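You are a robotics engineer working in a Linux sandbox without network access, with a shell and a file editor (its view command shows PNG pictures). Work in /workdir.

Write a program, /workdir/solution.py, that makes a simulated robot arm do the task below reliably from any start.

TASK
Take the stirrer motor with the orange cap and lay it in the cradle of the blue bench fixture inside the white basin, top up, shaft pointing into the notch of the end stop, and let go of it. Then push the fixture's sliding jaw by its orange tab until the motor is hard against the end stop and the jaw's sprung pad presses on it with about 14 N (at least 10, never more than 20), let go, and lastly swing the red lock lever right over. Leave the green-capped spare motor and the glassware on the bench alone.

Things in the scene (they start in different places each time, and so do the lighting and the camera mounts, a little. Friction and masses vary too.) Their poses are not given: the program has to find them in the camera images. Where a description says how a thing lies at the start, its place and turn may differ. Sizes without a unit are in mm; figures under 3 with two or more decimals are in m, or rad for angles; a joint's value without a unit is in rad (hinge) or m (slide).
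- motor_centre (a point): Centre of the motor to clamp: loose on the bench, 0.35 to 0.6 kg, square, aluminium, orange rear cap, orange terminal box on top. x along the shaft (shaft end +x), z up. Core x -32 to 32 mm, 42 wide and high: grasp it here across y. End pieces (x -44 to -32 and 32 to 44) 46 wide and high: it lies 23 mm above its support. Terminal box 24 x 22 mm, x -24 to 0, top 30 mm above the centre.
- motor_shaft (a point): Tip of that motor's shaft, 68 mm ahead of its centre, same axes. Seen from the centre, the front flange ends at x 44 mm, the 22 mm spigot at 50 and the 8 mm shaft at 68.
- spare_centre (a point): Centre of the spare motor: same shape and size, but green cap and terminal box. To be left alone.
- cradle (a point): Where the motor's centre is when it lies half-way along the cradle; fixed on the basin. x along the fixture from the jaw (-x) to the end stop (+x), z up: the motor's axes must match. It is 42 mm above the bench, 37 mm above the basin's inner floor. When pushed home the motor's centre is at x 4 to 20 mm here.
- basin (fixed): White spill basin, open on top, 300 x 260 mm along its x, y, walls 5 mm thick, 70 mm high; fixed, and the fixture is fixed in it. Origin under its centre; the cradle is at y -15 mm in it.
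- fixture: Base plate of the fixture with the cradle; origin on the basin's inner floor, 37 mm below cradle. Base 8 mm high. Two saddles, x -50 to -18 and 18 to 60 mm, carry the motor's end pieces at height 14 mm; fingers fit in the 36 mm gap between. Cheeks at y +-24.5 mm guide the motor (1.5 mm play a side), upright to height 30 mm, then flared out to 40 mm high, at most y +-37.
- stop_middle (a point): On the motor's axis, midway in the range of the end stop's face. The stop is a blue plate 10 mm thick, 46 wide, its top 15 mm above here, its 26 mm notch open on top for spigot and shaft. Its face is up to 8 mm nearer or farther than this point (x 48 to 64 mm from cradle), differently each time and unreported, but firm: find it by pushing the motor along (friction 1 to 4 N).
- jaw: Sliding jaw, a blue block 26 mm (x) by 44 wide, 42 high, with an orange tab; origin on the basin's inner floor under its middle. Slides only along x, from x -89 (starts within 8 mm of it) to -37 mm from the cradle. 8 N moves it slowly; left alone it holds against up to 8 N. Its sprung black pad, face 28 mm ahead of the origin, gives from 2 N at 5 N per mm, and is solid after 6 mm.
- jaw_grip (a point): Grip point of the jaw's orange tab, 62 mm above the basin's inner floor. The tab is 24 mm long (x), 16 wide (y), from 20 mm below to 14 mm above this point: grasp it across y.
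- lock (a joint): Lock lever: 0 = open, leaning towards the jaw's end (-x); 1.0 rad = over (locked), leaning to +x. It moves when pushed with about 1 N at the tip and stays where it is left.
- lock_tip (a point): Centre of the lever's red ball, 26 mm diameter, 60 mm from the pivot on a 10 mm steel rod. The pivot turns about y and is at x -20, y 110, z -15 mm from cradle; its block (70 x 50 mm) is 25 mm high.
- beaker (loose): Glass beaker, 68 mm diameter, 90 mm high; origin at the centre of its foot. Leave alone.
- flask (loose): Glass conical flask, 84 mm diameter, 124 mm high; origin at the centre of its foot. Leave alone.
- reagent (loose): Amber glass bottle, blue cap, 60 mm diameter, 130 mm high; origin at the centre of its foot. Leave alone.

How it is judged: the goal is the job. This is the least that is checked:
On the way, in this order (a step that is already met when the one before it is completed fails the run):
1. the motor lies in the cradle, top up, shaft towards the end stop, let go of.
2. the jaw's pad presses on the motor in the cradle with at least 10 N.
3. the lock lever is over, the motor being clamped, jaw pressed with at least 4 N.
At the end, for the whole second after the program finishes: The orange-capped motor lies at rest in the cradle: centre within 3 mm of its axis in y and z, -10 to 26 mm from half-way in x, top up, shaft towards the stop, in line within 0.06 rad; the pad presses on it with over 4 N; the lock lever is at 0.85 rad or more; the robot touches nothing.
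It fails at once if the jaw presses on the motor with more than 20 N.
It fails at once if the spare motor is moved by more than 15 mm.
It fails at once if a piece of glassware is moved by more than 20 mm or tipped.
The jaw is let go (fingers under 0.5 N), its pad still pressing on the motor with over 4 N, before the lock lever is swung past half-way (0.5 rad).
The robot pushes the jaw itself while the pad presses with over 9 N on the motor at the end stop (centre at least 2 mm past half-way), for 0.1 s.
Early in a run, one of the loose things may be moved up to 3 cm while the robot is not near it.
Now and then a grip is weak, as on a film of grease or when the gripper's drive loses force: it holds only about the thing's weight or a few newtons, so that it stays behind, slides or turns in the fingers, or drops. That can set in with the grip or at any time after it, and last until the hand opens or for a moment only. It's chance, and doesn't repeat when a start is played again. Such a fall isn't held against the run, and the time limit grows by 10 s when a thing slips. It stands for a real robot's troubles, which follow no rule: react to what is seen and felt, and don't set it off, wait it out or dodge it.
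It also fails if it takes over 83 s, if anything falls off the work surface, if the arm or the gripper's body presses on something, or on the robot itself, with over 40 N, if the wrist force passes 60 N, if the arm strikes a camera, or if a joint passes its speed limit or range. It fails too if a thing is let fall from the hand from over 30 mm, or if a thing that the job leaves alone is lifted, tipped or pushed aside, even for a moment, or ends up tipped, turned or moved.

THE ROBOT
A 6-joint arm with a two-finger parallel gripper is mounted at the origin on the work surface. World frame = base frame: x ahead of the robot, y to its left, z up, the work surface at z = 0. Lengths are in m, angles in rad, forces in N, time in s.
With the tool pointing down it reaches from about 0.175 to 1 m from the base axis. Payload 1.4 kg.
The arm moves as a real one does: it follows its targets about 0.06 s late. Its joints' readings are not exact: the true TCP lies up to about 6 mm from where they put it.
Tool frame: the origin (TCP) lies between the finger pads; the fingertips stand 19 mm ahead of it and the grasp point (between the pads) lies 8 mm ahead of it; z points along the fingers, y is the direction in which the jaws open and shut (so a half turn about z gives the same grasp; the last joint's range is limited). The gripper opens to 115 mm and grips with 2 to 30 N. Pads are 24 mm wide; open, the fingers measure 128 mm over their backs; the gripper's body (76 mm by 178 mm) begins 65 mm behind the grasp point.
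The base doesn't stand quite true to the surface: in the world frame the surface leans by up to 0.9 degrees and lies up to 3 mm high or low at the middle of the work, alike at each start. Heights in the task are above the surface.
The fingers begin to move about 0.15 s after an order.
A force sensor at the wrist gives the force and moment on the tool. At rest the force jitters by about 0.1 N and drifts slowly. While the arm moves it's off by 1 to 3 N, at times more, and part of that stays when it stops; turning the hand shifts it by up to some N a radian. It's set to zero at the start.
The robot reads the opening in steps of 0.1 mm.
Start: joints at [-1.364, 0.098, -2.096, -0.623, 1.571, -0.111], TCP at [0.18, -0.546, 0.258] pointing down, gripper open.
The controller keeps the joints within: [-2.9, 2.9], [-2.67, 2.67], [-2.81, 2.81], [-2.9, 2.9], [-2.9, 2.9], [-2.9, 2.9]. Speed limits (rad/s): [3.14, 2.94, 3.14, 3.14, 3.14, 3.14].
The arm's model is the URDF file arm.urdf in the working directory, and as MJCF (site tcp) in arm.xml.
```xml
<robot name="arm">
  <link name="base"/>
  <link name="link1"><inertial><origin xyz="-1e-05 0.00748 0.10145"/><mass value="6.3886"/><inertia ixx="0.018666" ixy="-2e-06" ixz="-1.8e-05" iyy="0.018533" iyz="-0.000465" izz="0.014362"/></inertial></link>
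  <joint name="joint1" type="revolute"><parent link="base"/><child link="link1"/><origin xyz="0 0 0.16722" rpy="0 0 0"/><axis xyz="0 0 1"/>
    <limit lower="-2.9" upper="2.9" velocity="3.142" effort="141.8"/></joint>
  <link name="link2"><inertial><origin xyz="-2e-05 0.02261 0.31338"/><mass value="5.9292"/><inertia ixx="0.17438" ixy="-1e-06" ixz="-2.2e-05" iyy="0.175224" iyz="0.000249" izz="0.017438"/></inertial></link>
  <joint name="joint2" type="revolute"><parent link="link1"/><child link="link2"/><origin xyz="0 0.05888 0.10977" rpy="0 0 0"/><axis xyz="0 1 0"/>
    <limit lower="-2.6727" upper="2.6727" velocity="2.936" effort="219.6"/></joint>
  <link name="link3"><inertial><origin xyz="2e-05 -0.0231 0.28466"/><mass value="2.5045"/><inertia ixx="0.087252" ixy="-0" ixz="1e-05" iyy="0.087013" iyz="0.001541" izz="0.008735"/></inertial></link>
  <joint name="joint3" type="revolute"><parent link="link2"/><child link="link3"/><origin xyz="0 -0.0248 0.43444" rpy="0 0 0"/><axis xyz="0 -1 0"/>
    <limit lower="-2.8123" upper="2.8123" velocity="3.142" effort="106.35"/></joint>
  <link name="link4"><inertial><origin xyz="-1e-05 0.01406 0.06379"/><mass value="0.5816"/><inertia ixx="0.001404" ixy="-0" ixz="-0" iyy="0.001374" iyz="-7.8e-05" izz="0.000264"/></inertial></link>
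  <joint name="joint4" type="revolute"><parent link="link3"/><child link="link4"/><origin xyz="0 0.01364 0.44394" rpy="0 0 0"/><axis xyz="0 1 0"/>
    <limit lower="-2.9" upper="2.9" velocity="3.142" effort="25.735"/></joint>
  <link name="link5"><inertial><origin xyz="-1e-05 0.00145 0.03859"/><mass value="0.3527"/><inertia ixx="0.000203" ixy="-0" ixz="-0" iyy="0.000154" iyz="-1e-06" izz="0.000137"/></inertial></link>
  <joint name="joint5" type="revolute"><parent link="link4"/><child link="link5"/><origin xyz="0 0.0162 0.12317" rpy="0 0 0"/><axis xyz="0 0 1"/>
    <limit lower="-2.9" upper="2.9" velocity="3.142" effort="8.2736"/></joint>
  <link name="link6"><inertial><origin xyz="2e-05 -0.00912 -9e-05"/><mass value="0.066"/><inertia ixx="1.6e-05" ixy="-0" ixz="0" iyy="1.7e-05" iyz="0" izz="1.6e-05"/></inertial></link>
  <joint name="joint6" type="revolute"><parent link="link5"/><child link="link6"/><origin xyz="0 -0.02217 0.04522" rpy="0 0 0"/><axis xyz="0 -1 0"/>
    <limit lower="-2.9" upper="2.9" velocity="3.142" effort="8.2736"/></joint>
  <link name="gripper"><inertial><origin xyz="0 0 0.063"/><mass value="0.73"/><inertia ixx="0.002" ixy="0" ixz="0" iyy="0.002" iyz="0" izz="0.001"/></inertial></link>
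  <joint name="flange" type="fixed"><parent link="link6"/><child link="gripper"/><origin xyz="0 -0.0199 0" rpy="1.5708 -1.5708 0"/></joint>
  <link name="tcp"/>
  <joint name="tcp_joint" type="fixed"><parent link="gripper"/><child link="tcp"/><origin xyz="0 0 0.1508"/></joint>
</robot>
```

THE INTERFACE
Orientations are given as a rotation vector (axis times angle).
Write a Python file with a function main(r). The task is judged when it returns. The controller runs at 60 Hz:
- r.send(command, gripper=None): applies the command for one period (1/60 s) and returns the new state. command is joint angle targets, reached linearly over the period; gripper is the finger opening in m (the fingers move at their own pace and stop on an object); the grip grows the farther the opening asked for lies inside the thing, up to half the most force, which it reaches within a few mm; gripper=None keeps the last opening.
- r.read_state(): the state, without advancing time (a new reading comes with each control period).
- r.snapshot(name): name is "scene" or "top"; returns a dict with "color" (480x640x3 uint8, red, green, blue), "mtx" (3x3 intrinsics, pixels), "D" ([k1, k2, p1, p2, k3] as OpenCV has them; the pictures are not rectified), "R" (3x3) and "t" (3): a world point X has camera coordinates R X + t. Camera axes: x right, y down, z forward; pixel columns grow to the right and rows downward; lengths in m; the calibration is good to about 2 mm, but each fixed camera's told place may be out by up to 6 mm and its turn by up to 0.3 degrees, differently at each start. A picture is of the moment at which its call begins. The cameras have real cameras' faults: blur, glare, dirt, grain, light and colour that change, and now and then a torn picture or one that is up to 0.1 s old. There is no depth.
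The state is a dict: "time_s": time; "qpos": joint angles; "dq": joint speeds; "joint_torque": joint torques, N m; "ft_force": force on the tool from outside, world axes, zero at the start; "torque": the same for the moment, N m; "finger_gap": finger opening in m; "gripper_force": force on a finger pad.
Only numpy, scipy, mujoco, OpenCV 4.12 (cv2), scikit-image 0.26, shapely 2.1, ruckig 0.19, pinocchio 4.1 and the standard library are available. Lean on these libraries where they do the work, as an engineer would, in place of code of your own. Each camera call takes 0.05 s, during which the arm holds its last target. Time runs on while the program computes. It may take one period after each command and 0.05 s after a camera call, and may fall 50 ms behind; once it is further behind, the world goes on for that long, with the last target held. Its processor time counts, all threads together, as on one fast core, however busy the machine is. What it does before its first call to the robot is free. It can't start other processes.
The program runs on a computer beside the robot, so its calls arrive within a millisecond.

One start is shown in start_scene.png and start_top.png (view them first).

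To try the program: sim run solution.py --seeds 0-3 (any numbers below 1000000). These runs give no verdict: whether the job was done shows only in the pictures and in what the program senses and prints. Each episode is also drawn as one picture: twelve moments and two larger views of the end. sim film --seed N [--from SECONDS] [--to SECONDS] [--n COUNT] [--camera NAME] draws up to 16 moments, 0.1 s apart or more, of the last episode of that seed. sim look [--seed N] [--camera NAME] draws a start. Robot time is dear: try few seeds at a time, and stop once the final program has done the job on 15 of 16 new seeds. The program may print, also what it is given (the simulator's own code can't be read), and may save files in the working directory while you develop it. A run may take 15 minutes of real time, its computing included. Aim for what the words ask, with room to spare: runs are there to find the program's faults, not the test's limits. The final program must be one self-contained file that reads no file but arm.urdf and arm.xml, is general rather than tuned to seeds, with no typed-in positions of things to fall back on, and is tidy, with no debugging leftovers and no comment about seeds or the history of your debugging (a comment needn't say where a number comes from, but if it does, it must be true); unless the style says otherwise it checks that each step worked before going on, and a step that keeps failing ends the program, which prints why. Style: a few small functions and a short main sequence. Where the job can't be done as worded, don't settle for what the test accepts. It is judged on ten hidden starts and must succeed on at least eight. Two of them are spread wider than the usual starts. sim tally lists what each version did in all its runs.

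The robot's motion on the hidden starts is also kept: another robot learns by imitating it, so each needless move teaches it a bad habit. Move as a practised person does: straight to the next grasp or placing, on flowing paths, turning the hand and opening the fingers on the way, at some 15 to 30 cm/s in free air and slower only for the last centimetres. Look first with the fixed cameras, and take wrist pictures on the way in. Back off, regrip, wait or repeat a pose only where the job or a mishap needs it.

```bash
cd /workdir; ls -la; cat arm.xml; sim --help; nproc
```

View /workdir/start_scene.png

View /workdir/start_top.png

```text
total 680
drwxr-xr-x  3 agent agent   4096 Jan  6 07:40 .
drwxr-xr-x 23 root  root    4096 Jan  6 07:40 ..
-rw-r--r--  1 agent agent   3050 Jan  1  1970 arm.urdf
-rw-r--r--  1 agent agent   2087 Jan  1  1970 arm.xml
drwxr-xr-x  2 agent agent   4096 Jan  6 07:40 pics
-rw-r--r--  1 agent agent 417673 Jan  1  1970 start_scene.png
-rw-r--r--  1 agent agent 257819 Jan  1  1970 start_top.png
<mujoco model="arm">
  <compiler angle="radian" eulerseq="XYZ"/>
  <worldbody>
    <body name="link1" pos="0 0 0.16722" euler="0 0 0">
      <joint name="joint1" axis="0 0 1" range="-2.9 2.9" armature="4.1"/>
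      <inertial pos="-1e-05 0.00748 0.10145" mass="6.3886" fullinertia="0.018666 0.018533 0.014362 -2e-06 -1.8e-05 -0.000465"/>
      <body name="link2" pos="0 0.05888 0.10977" euler="0 0 0">
        <joint name="joint2" axis="0 1 0" range="-2.6727 2.6727" armature="10.9"/>
        <inertial pos="-2e-05 0.02261 0.31338" mass="5.9292" fullinertia="0.17438 0.175224 0.017438 -1e-06 -2.2e-05 0.000249"/>
        <body name="link3" pos="0 -0.0248 0.43444" euler="0 0 0">
          <joint name="joint3" axis="0 -1 0" range="-2.8123 2.8123" armature="3.72"/>
          <inertial pos="2e-05 -0.0231 0.28466" mass="2.5045" fullinertia="0.087252 0.087013 0.008735 -0 1e-05 0.001541"/>
          <body name="link4" pos="0 0.01364 0.44394" euler="0 0 0">
            <joint name="joint4" axis="0 1 0" range="-2.9 2.9" armature="0.237"/>
            <inertial pos="-1e-05 0.01406 0.06379" mass="0.5816" fullinertia="0.001404 0.001374 0.000264 -0 -0 -7.8e-05"/>
            <body name="link5" pos="0 0.0162 0.12317" euler="0 0 0">
              <joint name="joint5" axis="0 0 1" range="-2.9 2.9" armature="0.0234"/>
              <inertial pos="-1e-05 0.00145 0.03859" mass="0.3527" fullinertia="0.000203 0.000154 0.000137 -0 -0 -1e-06"/>
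              <body name="link6" pos="0 -0.02217 0.04522" euler="0 0 0">
                <joint name="joint6" axis="0 -1 0" range="-2.9 2.9" armature="0.0195"/>
                <inertial pos="2e-05 -0.00912 -9e-05" mass="0.066" fullinertia="1.6e-05 1.7e-05 1.6e-05 -0 0 0"/>
                <body name="gripper" pos="0 -0.0199 0" euler="1.5708 -1.5708 0">
                  <inertial pos="0 0 0.063" mass="0.73" diaginertia="0.002 0.002 0.001"/>
                  <site name="tcp" pos="0 0 0.1508"/>
                </body>
              </body>
            </body>
          </body>
        </body>
      </body>
    </body>
  </worldbody>
</mujoco>usage: sim [-h] {run,look,film,tally} ...

positional arguments:
  {run,look,film,tally}

options:
  -h, --help            show this help message and exit
4
```

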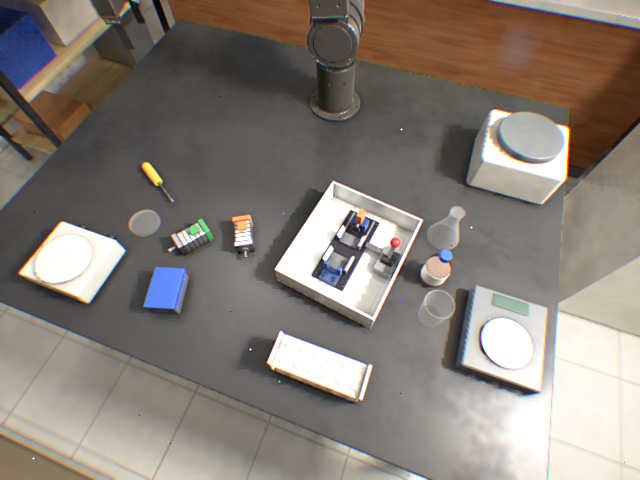

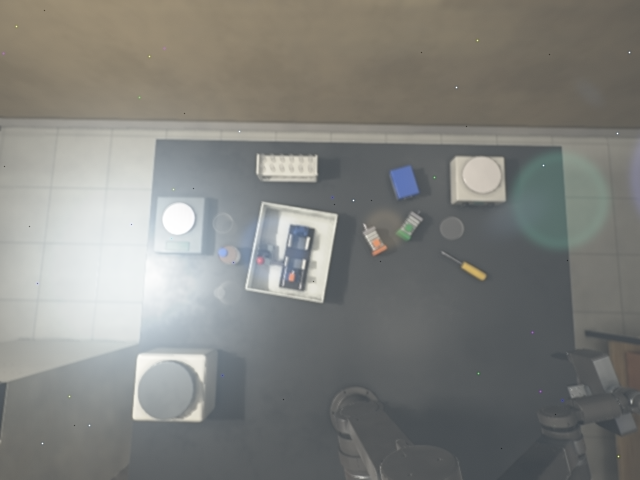

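```bash
cd /workdir; for c in run look film tally; do sim $c --help; done; ls pics; python -c "import matplotlib; print('mpl')"; python -V; sim tally
```

```bash
cd /workdir; python -c "
import cv2
a=cv2.imread('start_scene.png')[170:340,160:460];b=cv2.imread('start_top.png')[170:320,180:480]
import numpy as np
cv2.imwrite('z.png',cv2.resize(np.vstack([a,b]),None,fx=4,fy=4,interpolation=cv2.INTER_CUBIC))"
```

View /workdir/z.png

```text
usage: sim run [-h] [--seeds SEEDS] [--film] program

positional arguments:
  program

options:
  -h, --help     show this help message and exit
  --seeds SEEDS
  --film
usage: sim look [-h] [--seed SEED] [--camera CAMERA]

options:
  -h, --help       show this help message and exit
  --seed SEED
  --camera CAMERA
usage: sim film [-h] [--seed SEED] [--from START] [--to STOP] [--n N]
                [--camera CAMERA]

options:
  -h, --help       show this help message and exit
  --seed SEED
  --from START
  --to STOP
  --n N
  --camera CAMERA
usage: sim tally [-h] [program]

positional arguments:
  program

options:
  -h, --help  show this help message and exit
Python 3.13.15
no runs yet
Traceback (most recent call last):
  File "<string>", line 1, in <module>
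    import matplotlib; print('mpl')
    ^^^^^^^^^^^^^^^^^
ModuleNotFoundError: No module named 'matplotlib'
```

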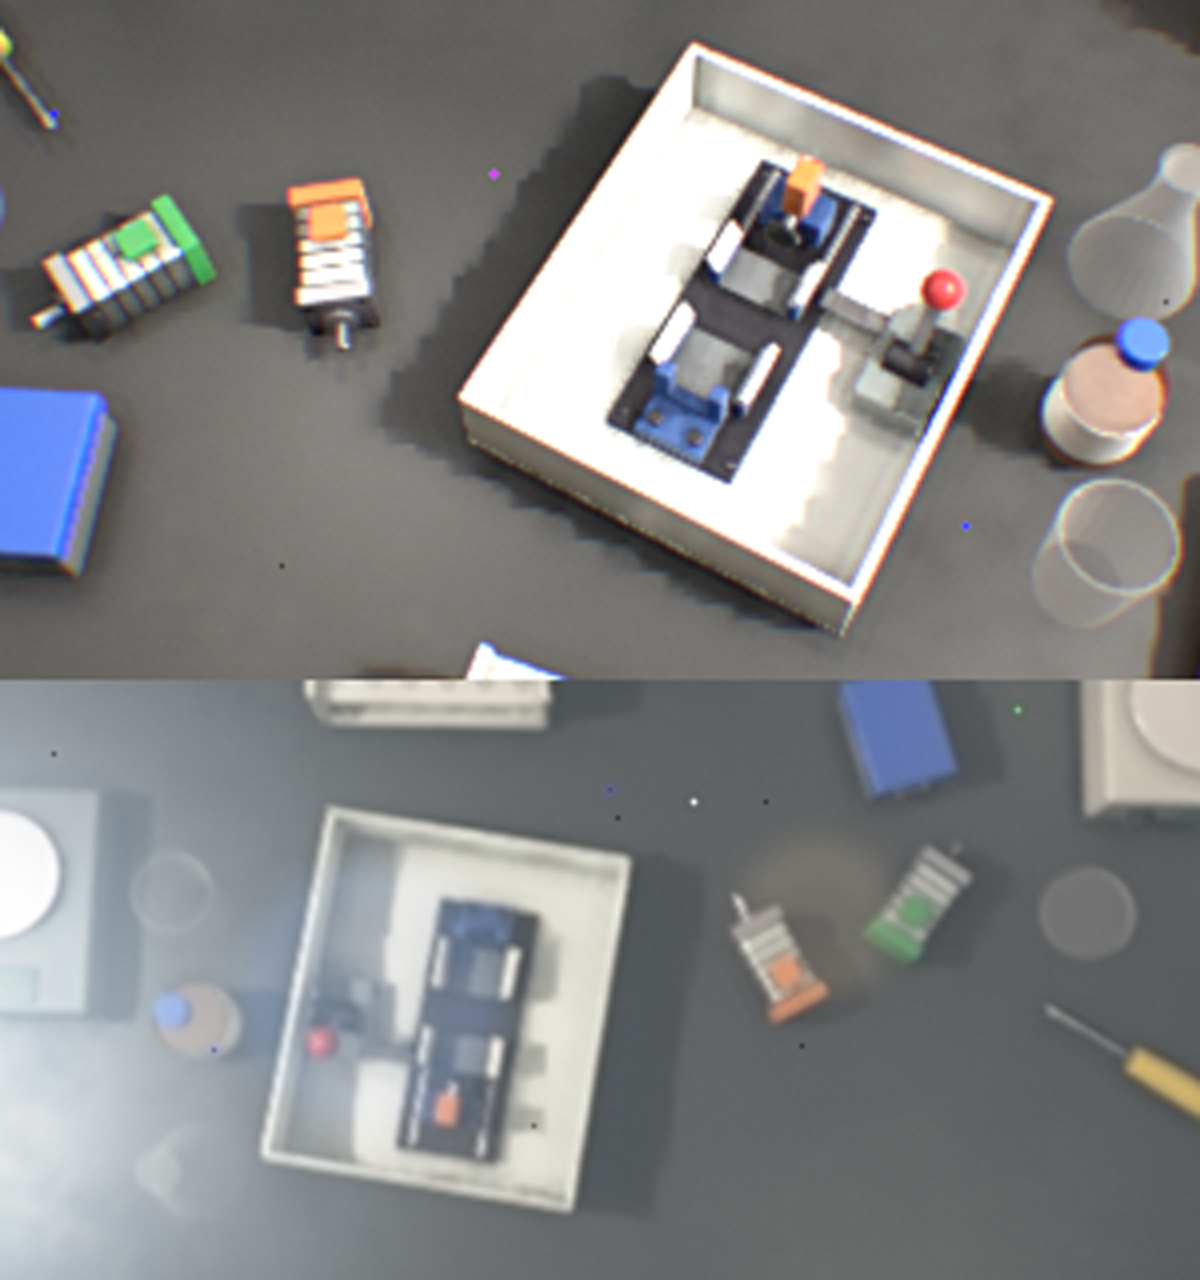

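```bash
cd /workdir; mkdir -p data; cat > capture.py <<'E'
import pickle,time,os
def main(r):
    d={'s':r.read_state(),'scene':[],'top':[]}
    for i in range(4):
        for n in('scene','top'): d[n].append(r.snapshot(n))
    f='data/cap_%d.pkl'%time.time_ns()
    pickle.dump(d,open(f,'wb')); print(f, d['s'])
    for n in('scene','top'):
        c=d[n][0]; print(n,c['mtx'].round(1).tolist(),c['D'],(-c['R'].T@c['t']).round(3),c['R'][2].round(3))
E
time sim run capture.py --seeds 0-11; ls data pics
```

```text
seed 0: ran (1.7 s)
  peaks (forces smoothed over 0.04 s; joint_speed as a share of its limit): {'wrist_N': 0.02, 'joint_speed': 0.0}
  printed:
    data/cap_1799221318830267400.pkl {'time_s': 0.0, 'qpos': array([-1.36441347,  0.09859505, -2.09570216, -0.62241652,  1.57079831,
           -0.11142924]), 'dq': array([ 3.40282848e-04, -1.52936657e-04, -7.03493673e-04,  1.69779387e-05,
           -5.32972878e-04, -4.31707727e-06]), 'joint_torque': array([ 7.48351480e-02, -1.80255437e+01,  1.50754371e+01, -2.27473193e+00,
            1.85030065e-03,  3.20037139e-03]), 'ft_force': array([0., 0., 0.]), 'torque': array([-3.79422316e-05, -5.33859320e-04,  3.22937055e-04]), 'gripper_force': 0.0, 'finger_gap': 0.115038}
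    scene [[367.7, 0.0, 319.5], [0.0, 367.7, 239.5], [0.0, 0.0, 1.0]] [0. 0. 0. 0. 0.] [0.958 0.307 0.905] [-0.456 -0.181 -0.871]
    top [[349.6, 0.0, 319.7], [0.0, 349.6, 246.7], [0.0, 0.0, 1.0]] [0. 0. 0. 0. 0.] [0.382 0.134 1.207] [ 0.134 -0.014 -0.991]
seed 1: ran (1.7 s)
  peaks (forces smoothed over 0.04 s; joint_speed as a share of its limit): {'wrist_N': 0.02, 'joint_speed': 0.0}
  printed:
    data/cap_1799221318698023406.pkl {'time_s': 0.0, 'qpos': array([-1.36439976,  0.09860761, -2.09572128, -0.62243017,  1.57080219,
           -0.11139297]), 'dq': array([-0.00011494,  0.00016796, -0.0006064 ,  0.00026355,  0.00073376,
            0.00057006]), 'joint_torque': array([ 7.65588890e-02, -1.80359672e+01,  1.50793712e+01, -2.27355146e+00,
            1.06341014e-02,  7.42306551e-03]), 'ft_force': array([0., 0., 0.]), 'torque': array([0.00618773, 0.00412492, 0.00233161]), 'gripper_force': 0.0, 'finger_gap': 0.115038}
    scene [[367.7, 0.0, 319.5], [0.0, 367.7, 239.5], [0.0, 0.0, 1.0]] [0. 0. 0. 0. 0.] [0.96  0.285 0.867] [-0.473 -0.154 -0.868]
    top [[349.6, 0.0, 319.7], [0.0, 349.6, 246.7], [0.0, 0.0, 1.0]] [0. 0. 0. 0. 0.] [0.364 0.145 1.228] [ 0.143 -0.01  -0.99 ]
seed 2: ran (1.7 s)
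  peaks (forces smoothed over 0.04 s; joint_speed as a share of its limit): {'wrist_N': 0.02, 'joint_speed': 0.0}
  printed:
    data/cap_1799221318291507982.pkl {'time_s': 0.0, 'qpos': array([-1.3643813 ,  0.09860808, -2.09571246, -0.6224178 ,  1.57078727,
           -0.11138197]), 'dq': array([-0.00019703, -0.00024304,  0.00037434,  0.00052846,  0.00041479,
           -0.00048836]), 'joint_torque': array([ 7.48637035e-02, -1.80429739e+01,  1.50751264e+01, -2.27489040e+00,
            2.57156852e-03, -5.70502196e-03]), 'ft_force': array([0., 0., 0.]), 'torque': array([-9.49887233e-05,  8.98942430e-04,  6.77886600e-04]), 'gripper_force': 0.0, 'finger_gap': 0.115038}
    scene [[367.7, 0.0, 319.5], [0.0, 367.7, 239.5], [0.0, 0.0, 1.0]] [0. 0. 0. 0. 0.] [0.977 0.313 0.891] [-0.46  -0.202 -0.864]
    top [[349.6, 0.0, 319.7], [0.0, 349.6, 246.7], [0.0, 0.0, 1.0]] [0. 0. 0. 0. 0.] [0.376 0.162 1.233] [ 0.138 -0.035 -0.99 ]
seed 3: ran (1.7 s)
  peaks (forces smoothed over 0.04 s; joint_speed as a share of its limit): {'wrist_N': 0.02, 'joint_speed': 0.0}
  printed:
    data/cap_1799221318241786999.pkl {'time_s': 0.0, 'qpos': array([-1.3643946 ,  0.09860562, -2.09572616, -0.62241935,  1.57082064,
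           -0.11140019]), 'dq': array([-3.05435723e-04,  3.80824116e-04,  2.77698231e-05,  6.59498384e-04,
           -1.14128069e-04, -3.33768438e-04]), 'joint_torque': array([ 6.82107646e-02, -1.80547460e+01,  1.50733356e+01, -2.26597255e+00,
            6.32255472e-03, -1.11909543e-03]), 'ft_force': array([0., 0., 0.]), 'torque': array([-0.00487126,  0.00076297,  0.00371348]), 'gripper_force': 0.0, 'finger_gap': 0.115038}
    scene [[367.7, 0.0, 319.5], [0.0, 367.7, 239.5], [0.0, 0.0, 1.0]] [0. 0. 0. 0. 0.] [0.976 0.298 0.893] [-0.461 -0.186 -0.868]
    top [[349.6, 0.0, 319.7], [0.0, 349.6, 246.7], [0.0, 0.0, 1.0]] [0. 0. 0. 0. 0.] [0.389 0.145 1.234] [ 0.108 -0.001 -0.994]
seed 4: ran (1.7 s)
  peaks (forces smoothed over 0.04 s; joint_speed as a share of its limit): {'wrist_N': 0.02, 'joint_speed': 0.0}
  printed:
    data/cap_1799221325981155698.pkl {'time_s': 0.0, 'qpos': array([-1.36439652,  0.09860819, -2.09571634, -0.62240836,  1.57080505,
           -0.11140113]), 'dq': array([-6.08432995e-05,  2.07799802e-04, -2.31510940e-04, -2.88723843e-06,
           -2.87914546e-04,  1.52270602e-04]), 'joint_torque': array([ 7.34774497e-02, -1.80491414e+01,  1.50733000e+01, -2.27173818e+00,
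           -4.53720501e-03, -4.32898193e-03]), 'ft_force': array([0., 0., 0.]), 'torque': array([ 0.00086412, -0.0016162 ,  0.00756301]), 'gripper_force': 0.0, 'finger_gap': 0.115038}
    scene [[367.7, 0.0, 319.5], [0.0, 367.7, 239.5], [0.0, 0.0, 1.0]] [0. 0. 0. 0. 0.] [0.974 0.323 0.892] [-0.486 -0.182 -0.855]
    top [[349.6, 0.0, 319.7], [0.0, 349.6, 246.7], [0.0, 0.0, 1.0]] [0. 0. 0. 0. 0.] [0.365 0.131 1.232] [ 0.145  0.005 -0.989]
seed 5: ran (1.7 s)
  peaks (forces smoothed over 0.04 s; joint_speed as a share of its limit): {'wrist_N': 0.02, 'joint_speed': 0.0}
  printed:
    data/cap_1799221326692805434.pkl {'time_s': 0.0, 'qpos': array([-1.36439357,  0.09859365, -2.0957199 , -0.62244026,  1.57080765,
           -0.11141836]), 'dq': array([ 1.89977546e-04,  7.46656653e-04, -3.65202265e-04, -2.96591330e-04,
            2.18799430e-04, -1.46672519e-05]), 'joint_torque': array([ 7.42637074e-02, -1.80637100e+01,  1.50653383e+01, -2.26807447e+00,
           -6.67064073e-03,  3.72151224e-03]), 'ft_force': array([0., 0., 0.]), 'torque': array([-0.00727858, -0.00255996, -0.00062096]), 'gripper_force': 0.0, 'finger_gap': 0.115038}
    scene [[367.7, 0.0, 319.5], [0.0, 367.7, 239.5], [0.0, 0.0, 1.0]] [0. 0. 0. 0. 0.] [0.964 0.295 0.891] [-0.454 -0.183 -0.872]
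    top [[349.6, 0.0, 319.7], [0.0, 349.6, 246.7], [0.0, 0.0, 1.0]] [0. 0. 0. 0. 0.] [0.374 0.156 1.219] [ 0.129 -0.03  -0.991]
seed 6: ran (1.7 s)
  peaks (forces smoothed over 0.04 s; joint_speed as a share of its limit): {'wrist_N': 0.02, 'joint_speed': 0.0}
  printed:
    data/cap_1799221326757483207.pkl {'time_s': 0.0, 'qpos': array([-1.3644147 ,  0.0985914 , -2.0957204 , -0.62242524,  1.57078271,
           -0.11138433]), 'dq': array([-3.44763520e-04,  6.19471327e-04,  4.22505095e-06, -5.48639891e-05,
           -1.94976382e-04,  2.01381229e-04]), 'joint_torque': array([ 7.10056970e-02, -1.80499803e+01,  1.50746005e+01, -2.26428908e+00,
            1.01789296e-02,  3.57523462e-03]), 'ft_force': array([0., 0., 0.]), 'torque': array([ 0.00090026, -0.00487094,  0.00335869]), 'gripper_force': 0.0, 'finger_gap': 0.115038}
    scene [[367.7, 0.0, 319.5], [0.0, 367.7, 239.5], [0.0, 0.0, 1.0]] [0. 0. 0. 0. 0.] [0.959 0.301 0.898] [-0.458 -0.168 -0.873]
    top [[349.6, 0.0, 319.7], [0.0, 349.6, 246.7], [0.0, 0.0, 1.0]] [0. 0. 0. 0. 0.] [0.401 0.13  1.222] [ 0.118 -0.012 -0.993]
seed 7: ran (1.7 s)
  peaks (forces smoothed over 0.04 s; joint_speed as a share of its limit): {'wrist_N': 0.02, 'joint_speed': 0.0}
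  printed:
    data/cap_1799221326584634585.pkl {'time_s': 0.0, 'qpos': array([-1.36440967,  0.09860866, -2.09572332, -0.62244553,  1.57080516,
           -0.11141392]), 'dq': array([-2.51398509e-04,  7.67850901e-05, -9.48929980e-06,  3.50233664e-04,
            5.61758767e-04, -3.84830637e-04]), 'joint_torque': array([ 7.32710486e-02, -1.80410183e+01,  1.50681577e+01, -2.25670844e+00,
           -3.51917183e-03, -1.10335846e-02]), 'ft_force': array([0., 0., 0.]), 'torque': array([ 0.00574003, -0.00200073, -0.0052998 ]), 'gripper_force': 0.0, 'finger_gap': 0.115038}
    scene [[367.7, 0.0, 319.5], [0.0, 367.7, 239.5], [0.0, 0.0, 1.0]] [0. 0. 0. 0. 0.] [0.952 0.29  0.866] [-0.459 -0.186 -0.869]
    top [[349.6, 0.0, 319.7], [0.0, 349.6, 246.7], [0.0, 0.0, 1.0]] [0. 0. 0. 0. 0.] [0.361 0.135 1.212] [ 0.146  0.006 -0.989]
seed 8: ran (1.7 s)
  peaks (forces smoothed over 0.04 s; joint_speed as a share of its limit): {'wrist_N': 0.02, 'joint_speed': 0.0}
  printed:
    data/cap_1799221334001409071.pkl {'time_s': 0.0, 'qpos': array([-1.36439889,  0.09859923, -2.09574484, -0.62241008,  1.57081455,
           -0.11138005]), 'dq': array([-2.16422324e-04,  2.65186492e-04, -1.30320037e-05,  2.99902937e-04,
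            2.91442260e-05,  1.56276998e-04]), 'joint_torque': array([ 7.20763008e-02, -1.80563728e+01,  1.50615424e+01, -2.25694989e+00,
           -5.52170488e-03, -2.77313604e-03]), 'ft_force': array([0., 0., 0.]), 'torque': array([-0.00545661,  0.00191102,  0.00115874]), 'gripper_force': 0.0, 'finger_gap': 0.115038}
    scene [[367.7, 0.0, 319.5], [0.0, 367.7, 239.5], [0.0, 0.0, 1.0]] [0. 0. 0. 0. 0.] [0.991 0.306 0.866] [-0.505 -0.202 -0.84 ]
    top [[349.6, 0.0, 319.7], [0.0, 349.6, 246.7], [0.0, 0.0, 1.0]] [0. 0. 0. 0. 0.] [0.396 0.153 1.224] [ 0.117 -0.036 -0.992]
seed 9: ran (1.7 s)
  peaks (forces smoothed over 0.04 s; joint_speed as a share of its limit): {'wrist_N': 0.02, 'joint_speed': 0.0}
  printed:
    data/cap_1799221334456826395.pkl {'time_s': 0.0, 'qpos': array([-1.36438239,  0.09858828, -2.09569858, -0.62239332,  1.57078339,
           -0.1113911 ]), 'dq': array([-0.00045911, -0.00015641, -0.00023817,  0.00024958,  0.00012845,
           -0.00031901]), 'joint_torque': array([ 6.82393270e-02, -1.80447997e+01,  1.50754224e+01, -2.27887522e+00,
           -5.23880225e-03,  1.04426729e-02]), 'ft_force': array([0., 0., 0.]), 'torque': array([ 0.00118006, -0.00292424, -0.00276693]), 'gripper_force': 0.0, 'finger_gap': 0.115038}
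    scene [[367.7, 0.0, 319.5], [0.0, 367.7, 239.5], [0.0, 0.0, 1.0]] [0. 0. 0. 0. 0.] [0.965 0.314 0.878] [-0.464 -0.188 -0.866]
    top [[349.6, 0.0, 319.7], [0.0, 349.6, 246.7], [0.0, 0.0, 1.0]] [0. 0. 0. 0. 0.] [0.375 0.144 1.233] [ 0.143 -0.016 -0.99 ]
seed 10: ran (1.7 s)
  peaks (forces smoothed over 0.04 s; joint_speed as a share of its limit): {'wrist_N': 0.02, 'joint_speed': 0.0}
  printed:
    data/cap_1799221334185899036.pkl {'time_s': 0.0, 'qpos': array([-1.36439993,  0.09862188, -2.09572009, -0.62240943,  1.57080897,
           -0.11141156]), 'dq': array([2.24687254e-04, 2.46809142e-04, 3.64299151e-04, 6.91244507e-05,
           1.80329841e-04, 2.73504755e-05]), 'joint_torque': array([ 6.84734445e-02, -1.80524105e+01,  1.50673753e+01, -2.26461769e+00,
            1.27871565e-02,  3.41627982e-04]), 'ft_force': array([0., 0., 0.]), 'torque': array([-0.00512406,  0.00329911,  0.0028148 ]), 'gripper_force': 0.0, 'finger_gap': 0.115038}
    scene [[367.7, 0.0, 319.5], [0.0, 367.7, 239.5], [0.0, 0.0, 1.0]] [0. 0. 0. 0. 0.] [0.961 0.312 0.889] [-0.438 -0.182 -0.88 ]
    top [[349.6, 0.0, 319.7], [0.0, 349.6, 246.7], [0.0, 0.0, 1.0]] [0. 0. 0. 0. 0.] [0.401 0.135 1.239] [ 0.095 -0.017 -0.995]
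seed 11: ran (1.7 s)
  peaks (forces smoothed over 0.04 s; joint_speed as a share of its limit): {'wrist_N': 0.02, 'joint_speed': 0.0}
  printed:
    data/cap_1799221334313069694.pkl {'time_s': 0.0, 'qpos': array([-1.36438318,  0.09860297, -2.09573939, -0.62245403,  1.57080931,
           -0.11138148]), 'dq': array([ 2.82601671e-04, -1.22793558e-04, -6.32012311e-04, -2.64600306e-04,
           -8.18820926e-05, -1.53521722e-04]), 'joint_torque': array([ 6.77202099e-02, -1.80528261e+01,  1.50625515e+01, -2.25776455e+00,
            5.74027235e-03, -1.67859567e-02]), 'ft_force': array([0., 0., 0.]), 'torque': array([ 0.00335295, -0.00619705, -0.00553454]), 'gripper_force': 0.0, 'finger_gap': 0.115038}
    scene [[367.7, 0.0, 319.5], [0.0, 367.7, 239.5], [0.0, 0.0, 1.0]] [0. 0. 0. 0. 0.] [0.952 0.323 0.89 ] [-0.463 -0.2   -0.863]
    top [[349.6, 0.0, 319.7], [0.0, 349.6, 246.7], [0.0, 0.0, 1.0]] [0. 0. 0. 0. 0.] [0.371 0.136 1.239] [ 0.135  0.003 -0.991]
12 run
data:
cap_1799221318241786999.pkl
cap_1799221318291507982.pkl
cap_1799221318698023406.pkl
cap_1799221318830267400.pkl
cap_1799221325981155698.pkl
cap_1799221326584634585.pkl
cap_1799221326692805434.pkl
cap_1799221326757483207.pkl
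cap_1799221334001409071.pkl
cap_1799221334185899036.pkl
cap_1799221334313069694.pkl
cap_1799221334456826395.pkl

pics:

real	0m24.224s
user	0m0.038s
sys	0m0.005s
```

```bash
cd /workdir/data; i=0; for t in 318830267400 318698023406 318291507982 318241786999 325981155698 326692805434 326757483207 326584634585 334001409071 334456826395 334185899036 334313069694; do mv cap_1799221$t.pkl s$i.pkl; i=$((i+1)); done; cd ..; python -c "
import cv2,pickle,numpy as np
for n,sl in(('scene',np.s_[100:420,100:560]),('top',np.s_[110:400,110:570])):
  im=[pickle.load(open(f'data/s{i}.pkl','rb'))[n][0]['color'][sl][...,::-1] for i in range(12)]
  cv2.imwrite(n+'_all.png',cv2.resize(np.vstack([np.hstack(im[k:k+3]) for k in range(0,12,3)]),None,fx=1.4,fy=1.4,interpolation=cv2.INTER_CUBIC))
"
```

View /workdir/scene_all.png

View /workdir/top_all.png

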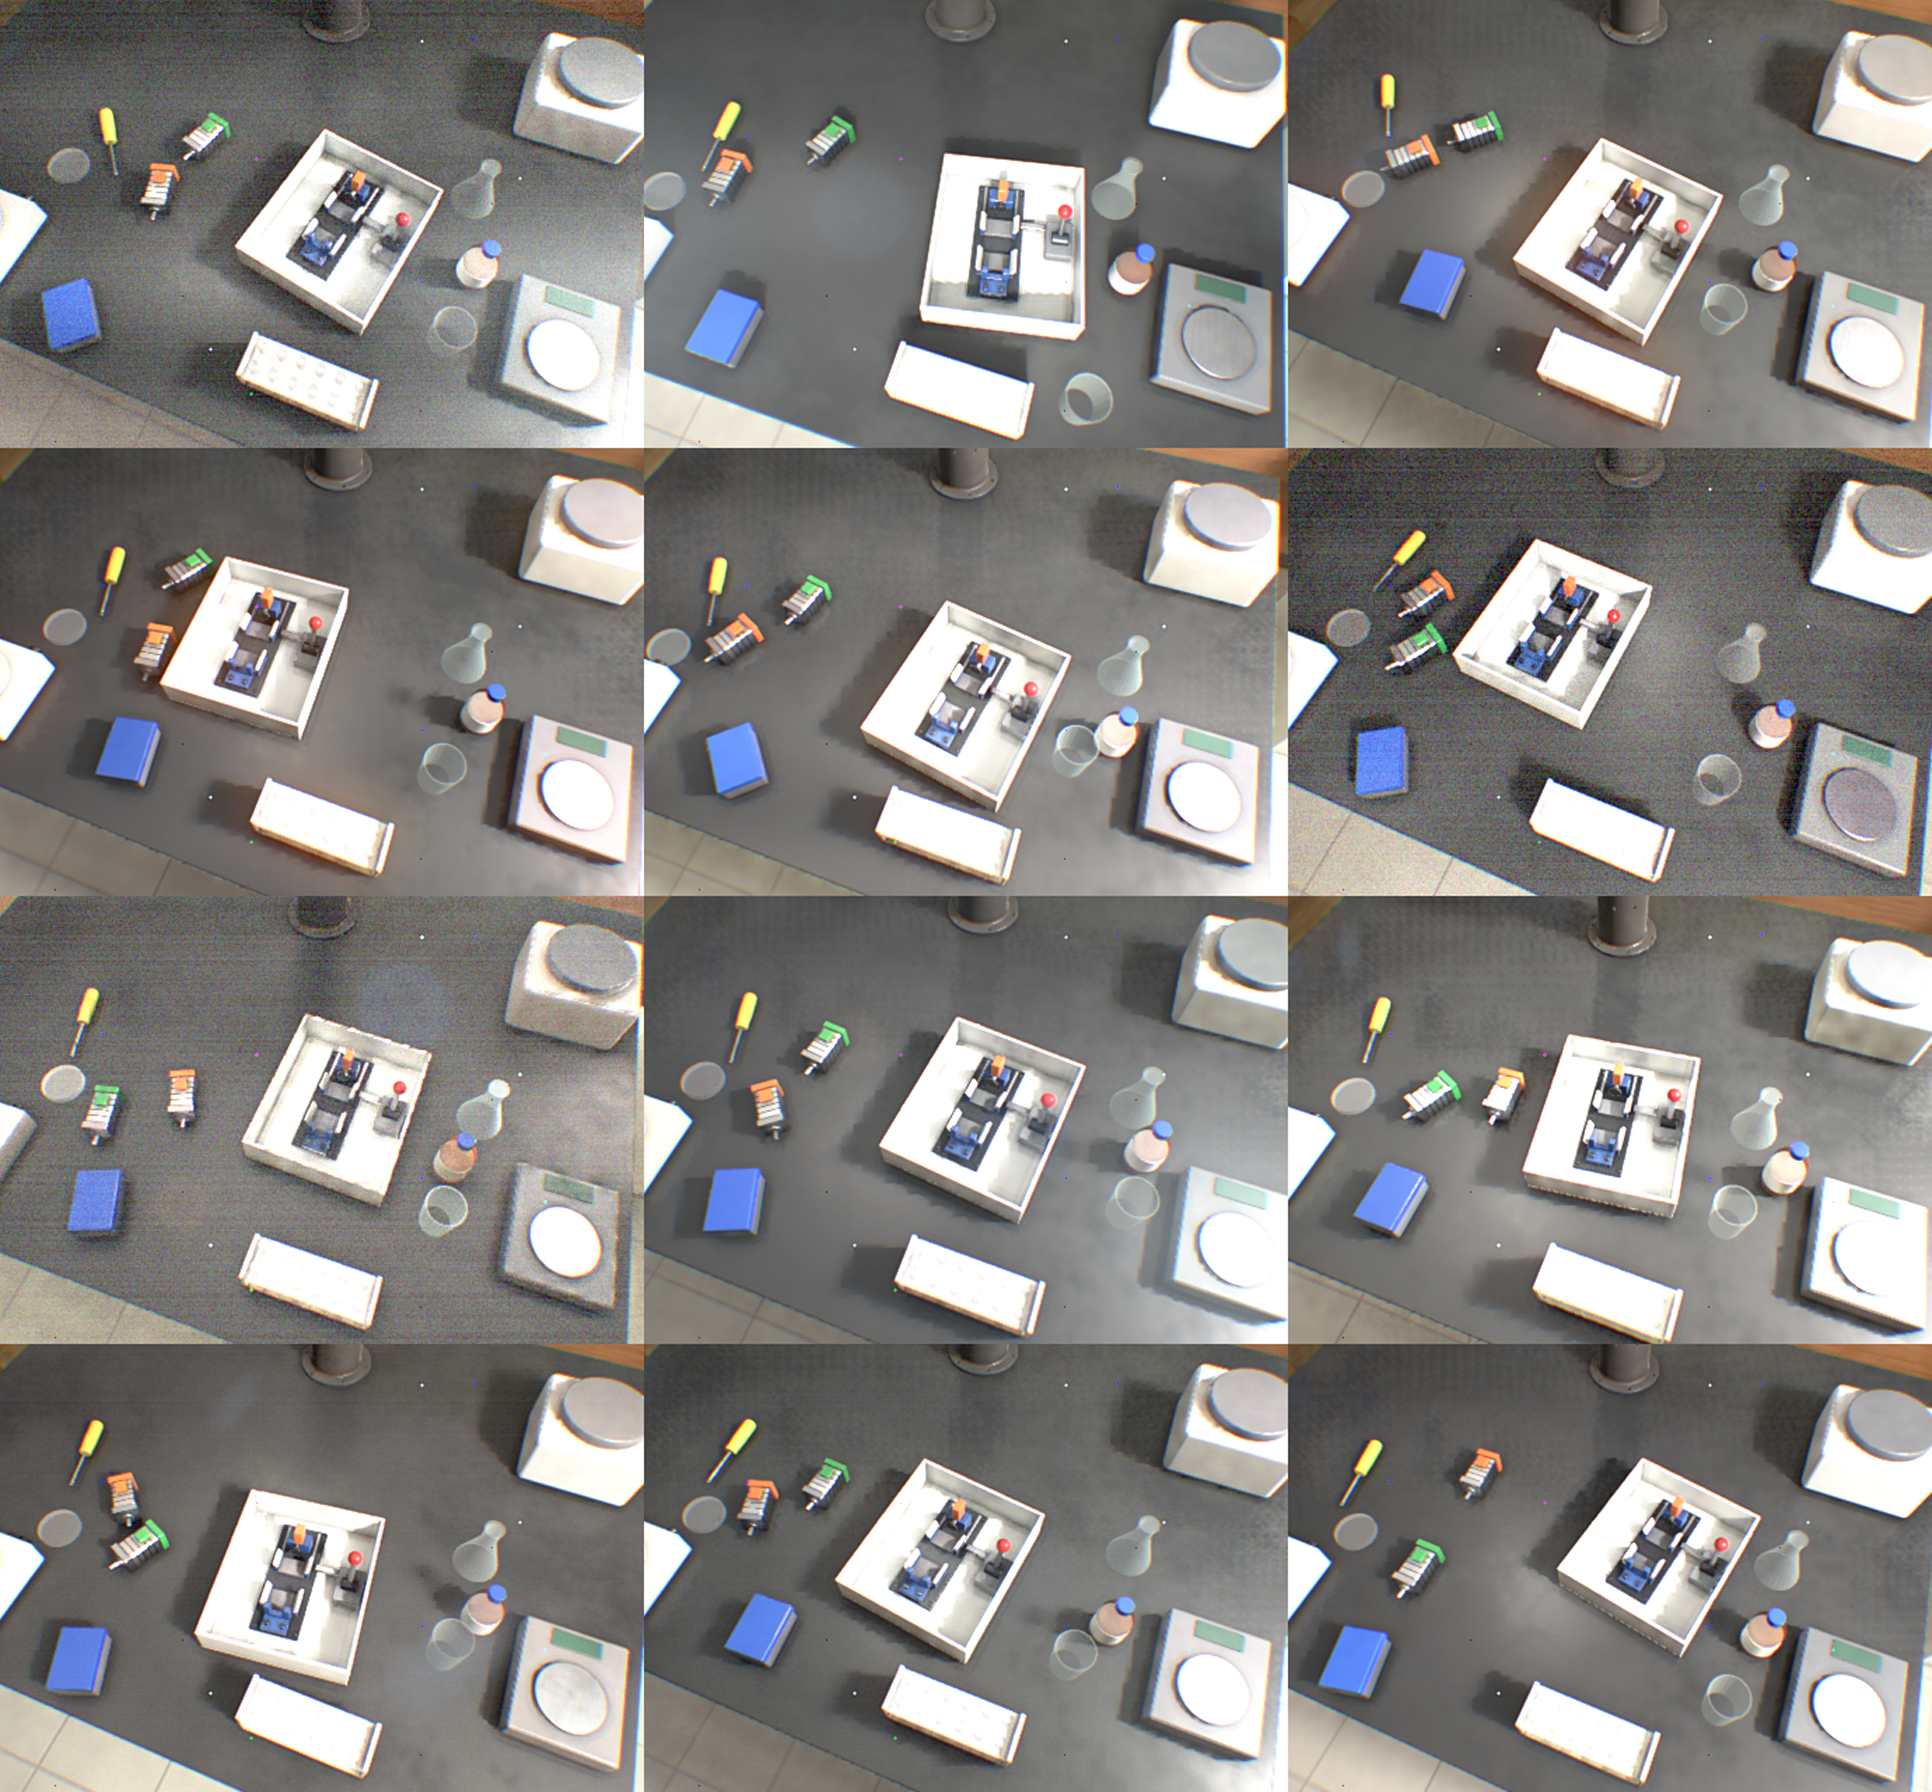

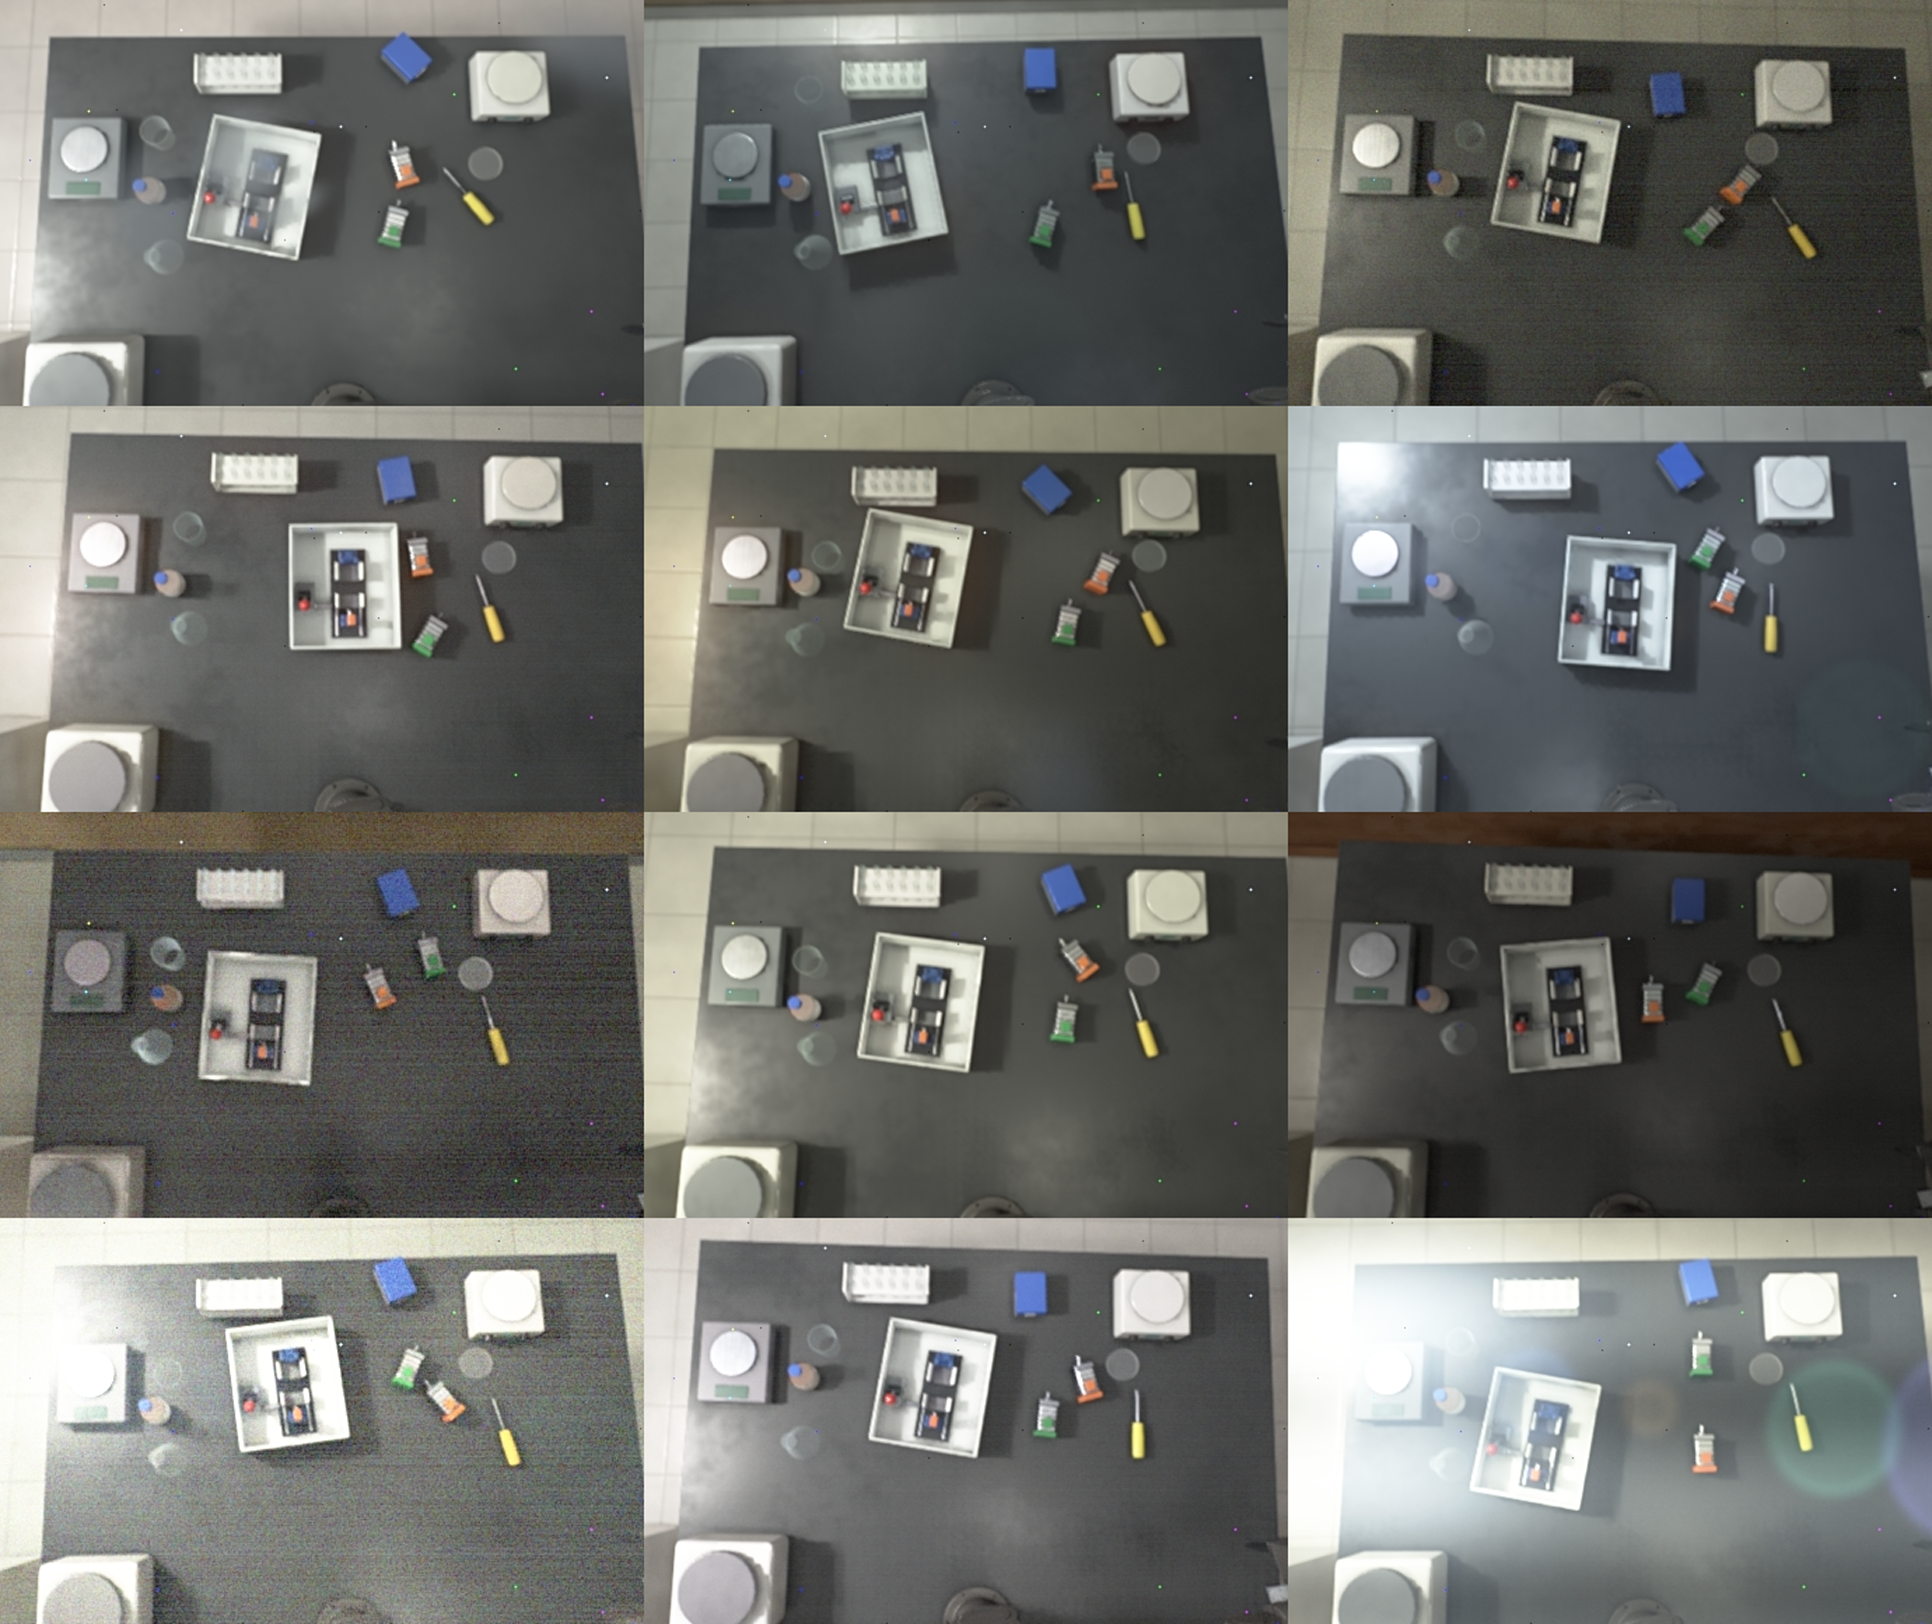

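```bash
cd /workdir; sim look --seed 3 --camera foo; sim look --seed 3; ls -R pics | head -30; python -c "
import cv2,pickle,numpy as np
rows=[]
for i,(a,b) in ((1,((200,120),(320,170))),(7,((200,120),(320,170)))):
  d=pickle.load(open(f'data/s{i}.pkl','rb'))
  m=np.mean([c['color'] for c in d['scene']],0).astype('u1')[...,::-1]
  rows.append(m[170:350,120:440])
cv2.imwrite('z.png',cv2.resize(np.vstack(rows),None,fx=5,fy=5,interpolation=cv2.INTER_CUBIC))
"
```

View /workdir/z.png

```text
picture: /workdir/pics/look_2.png
pics:
look_2.png
refused: cameras: scene, top
```

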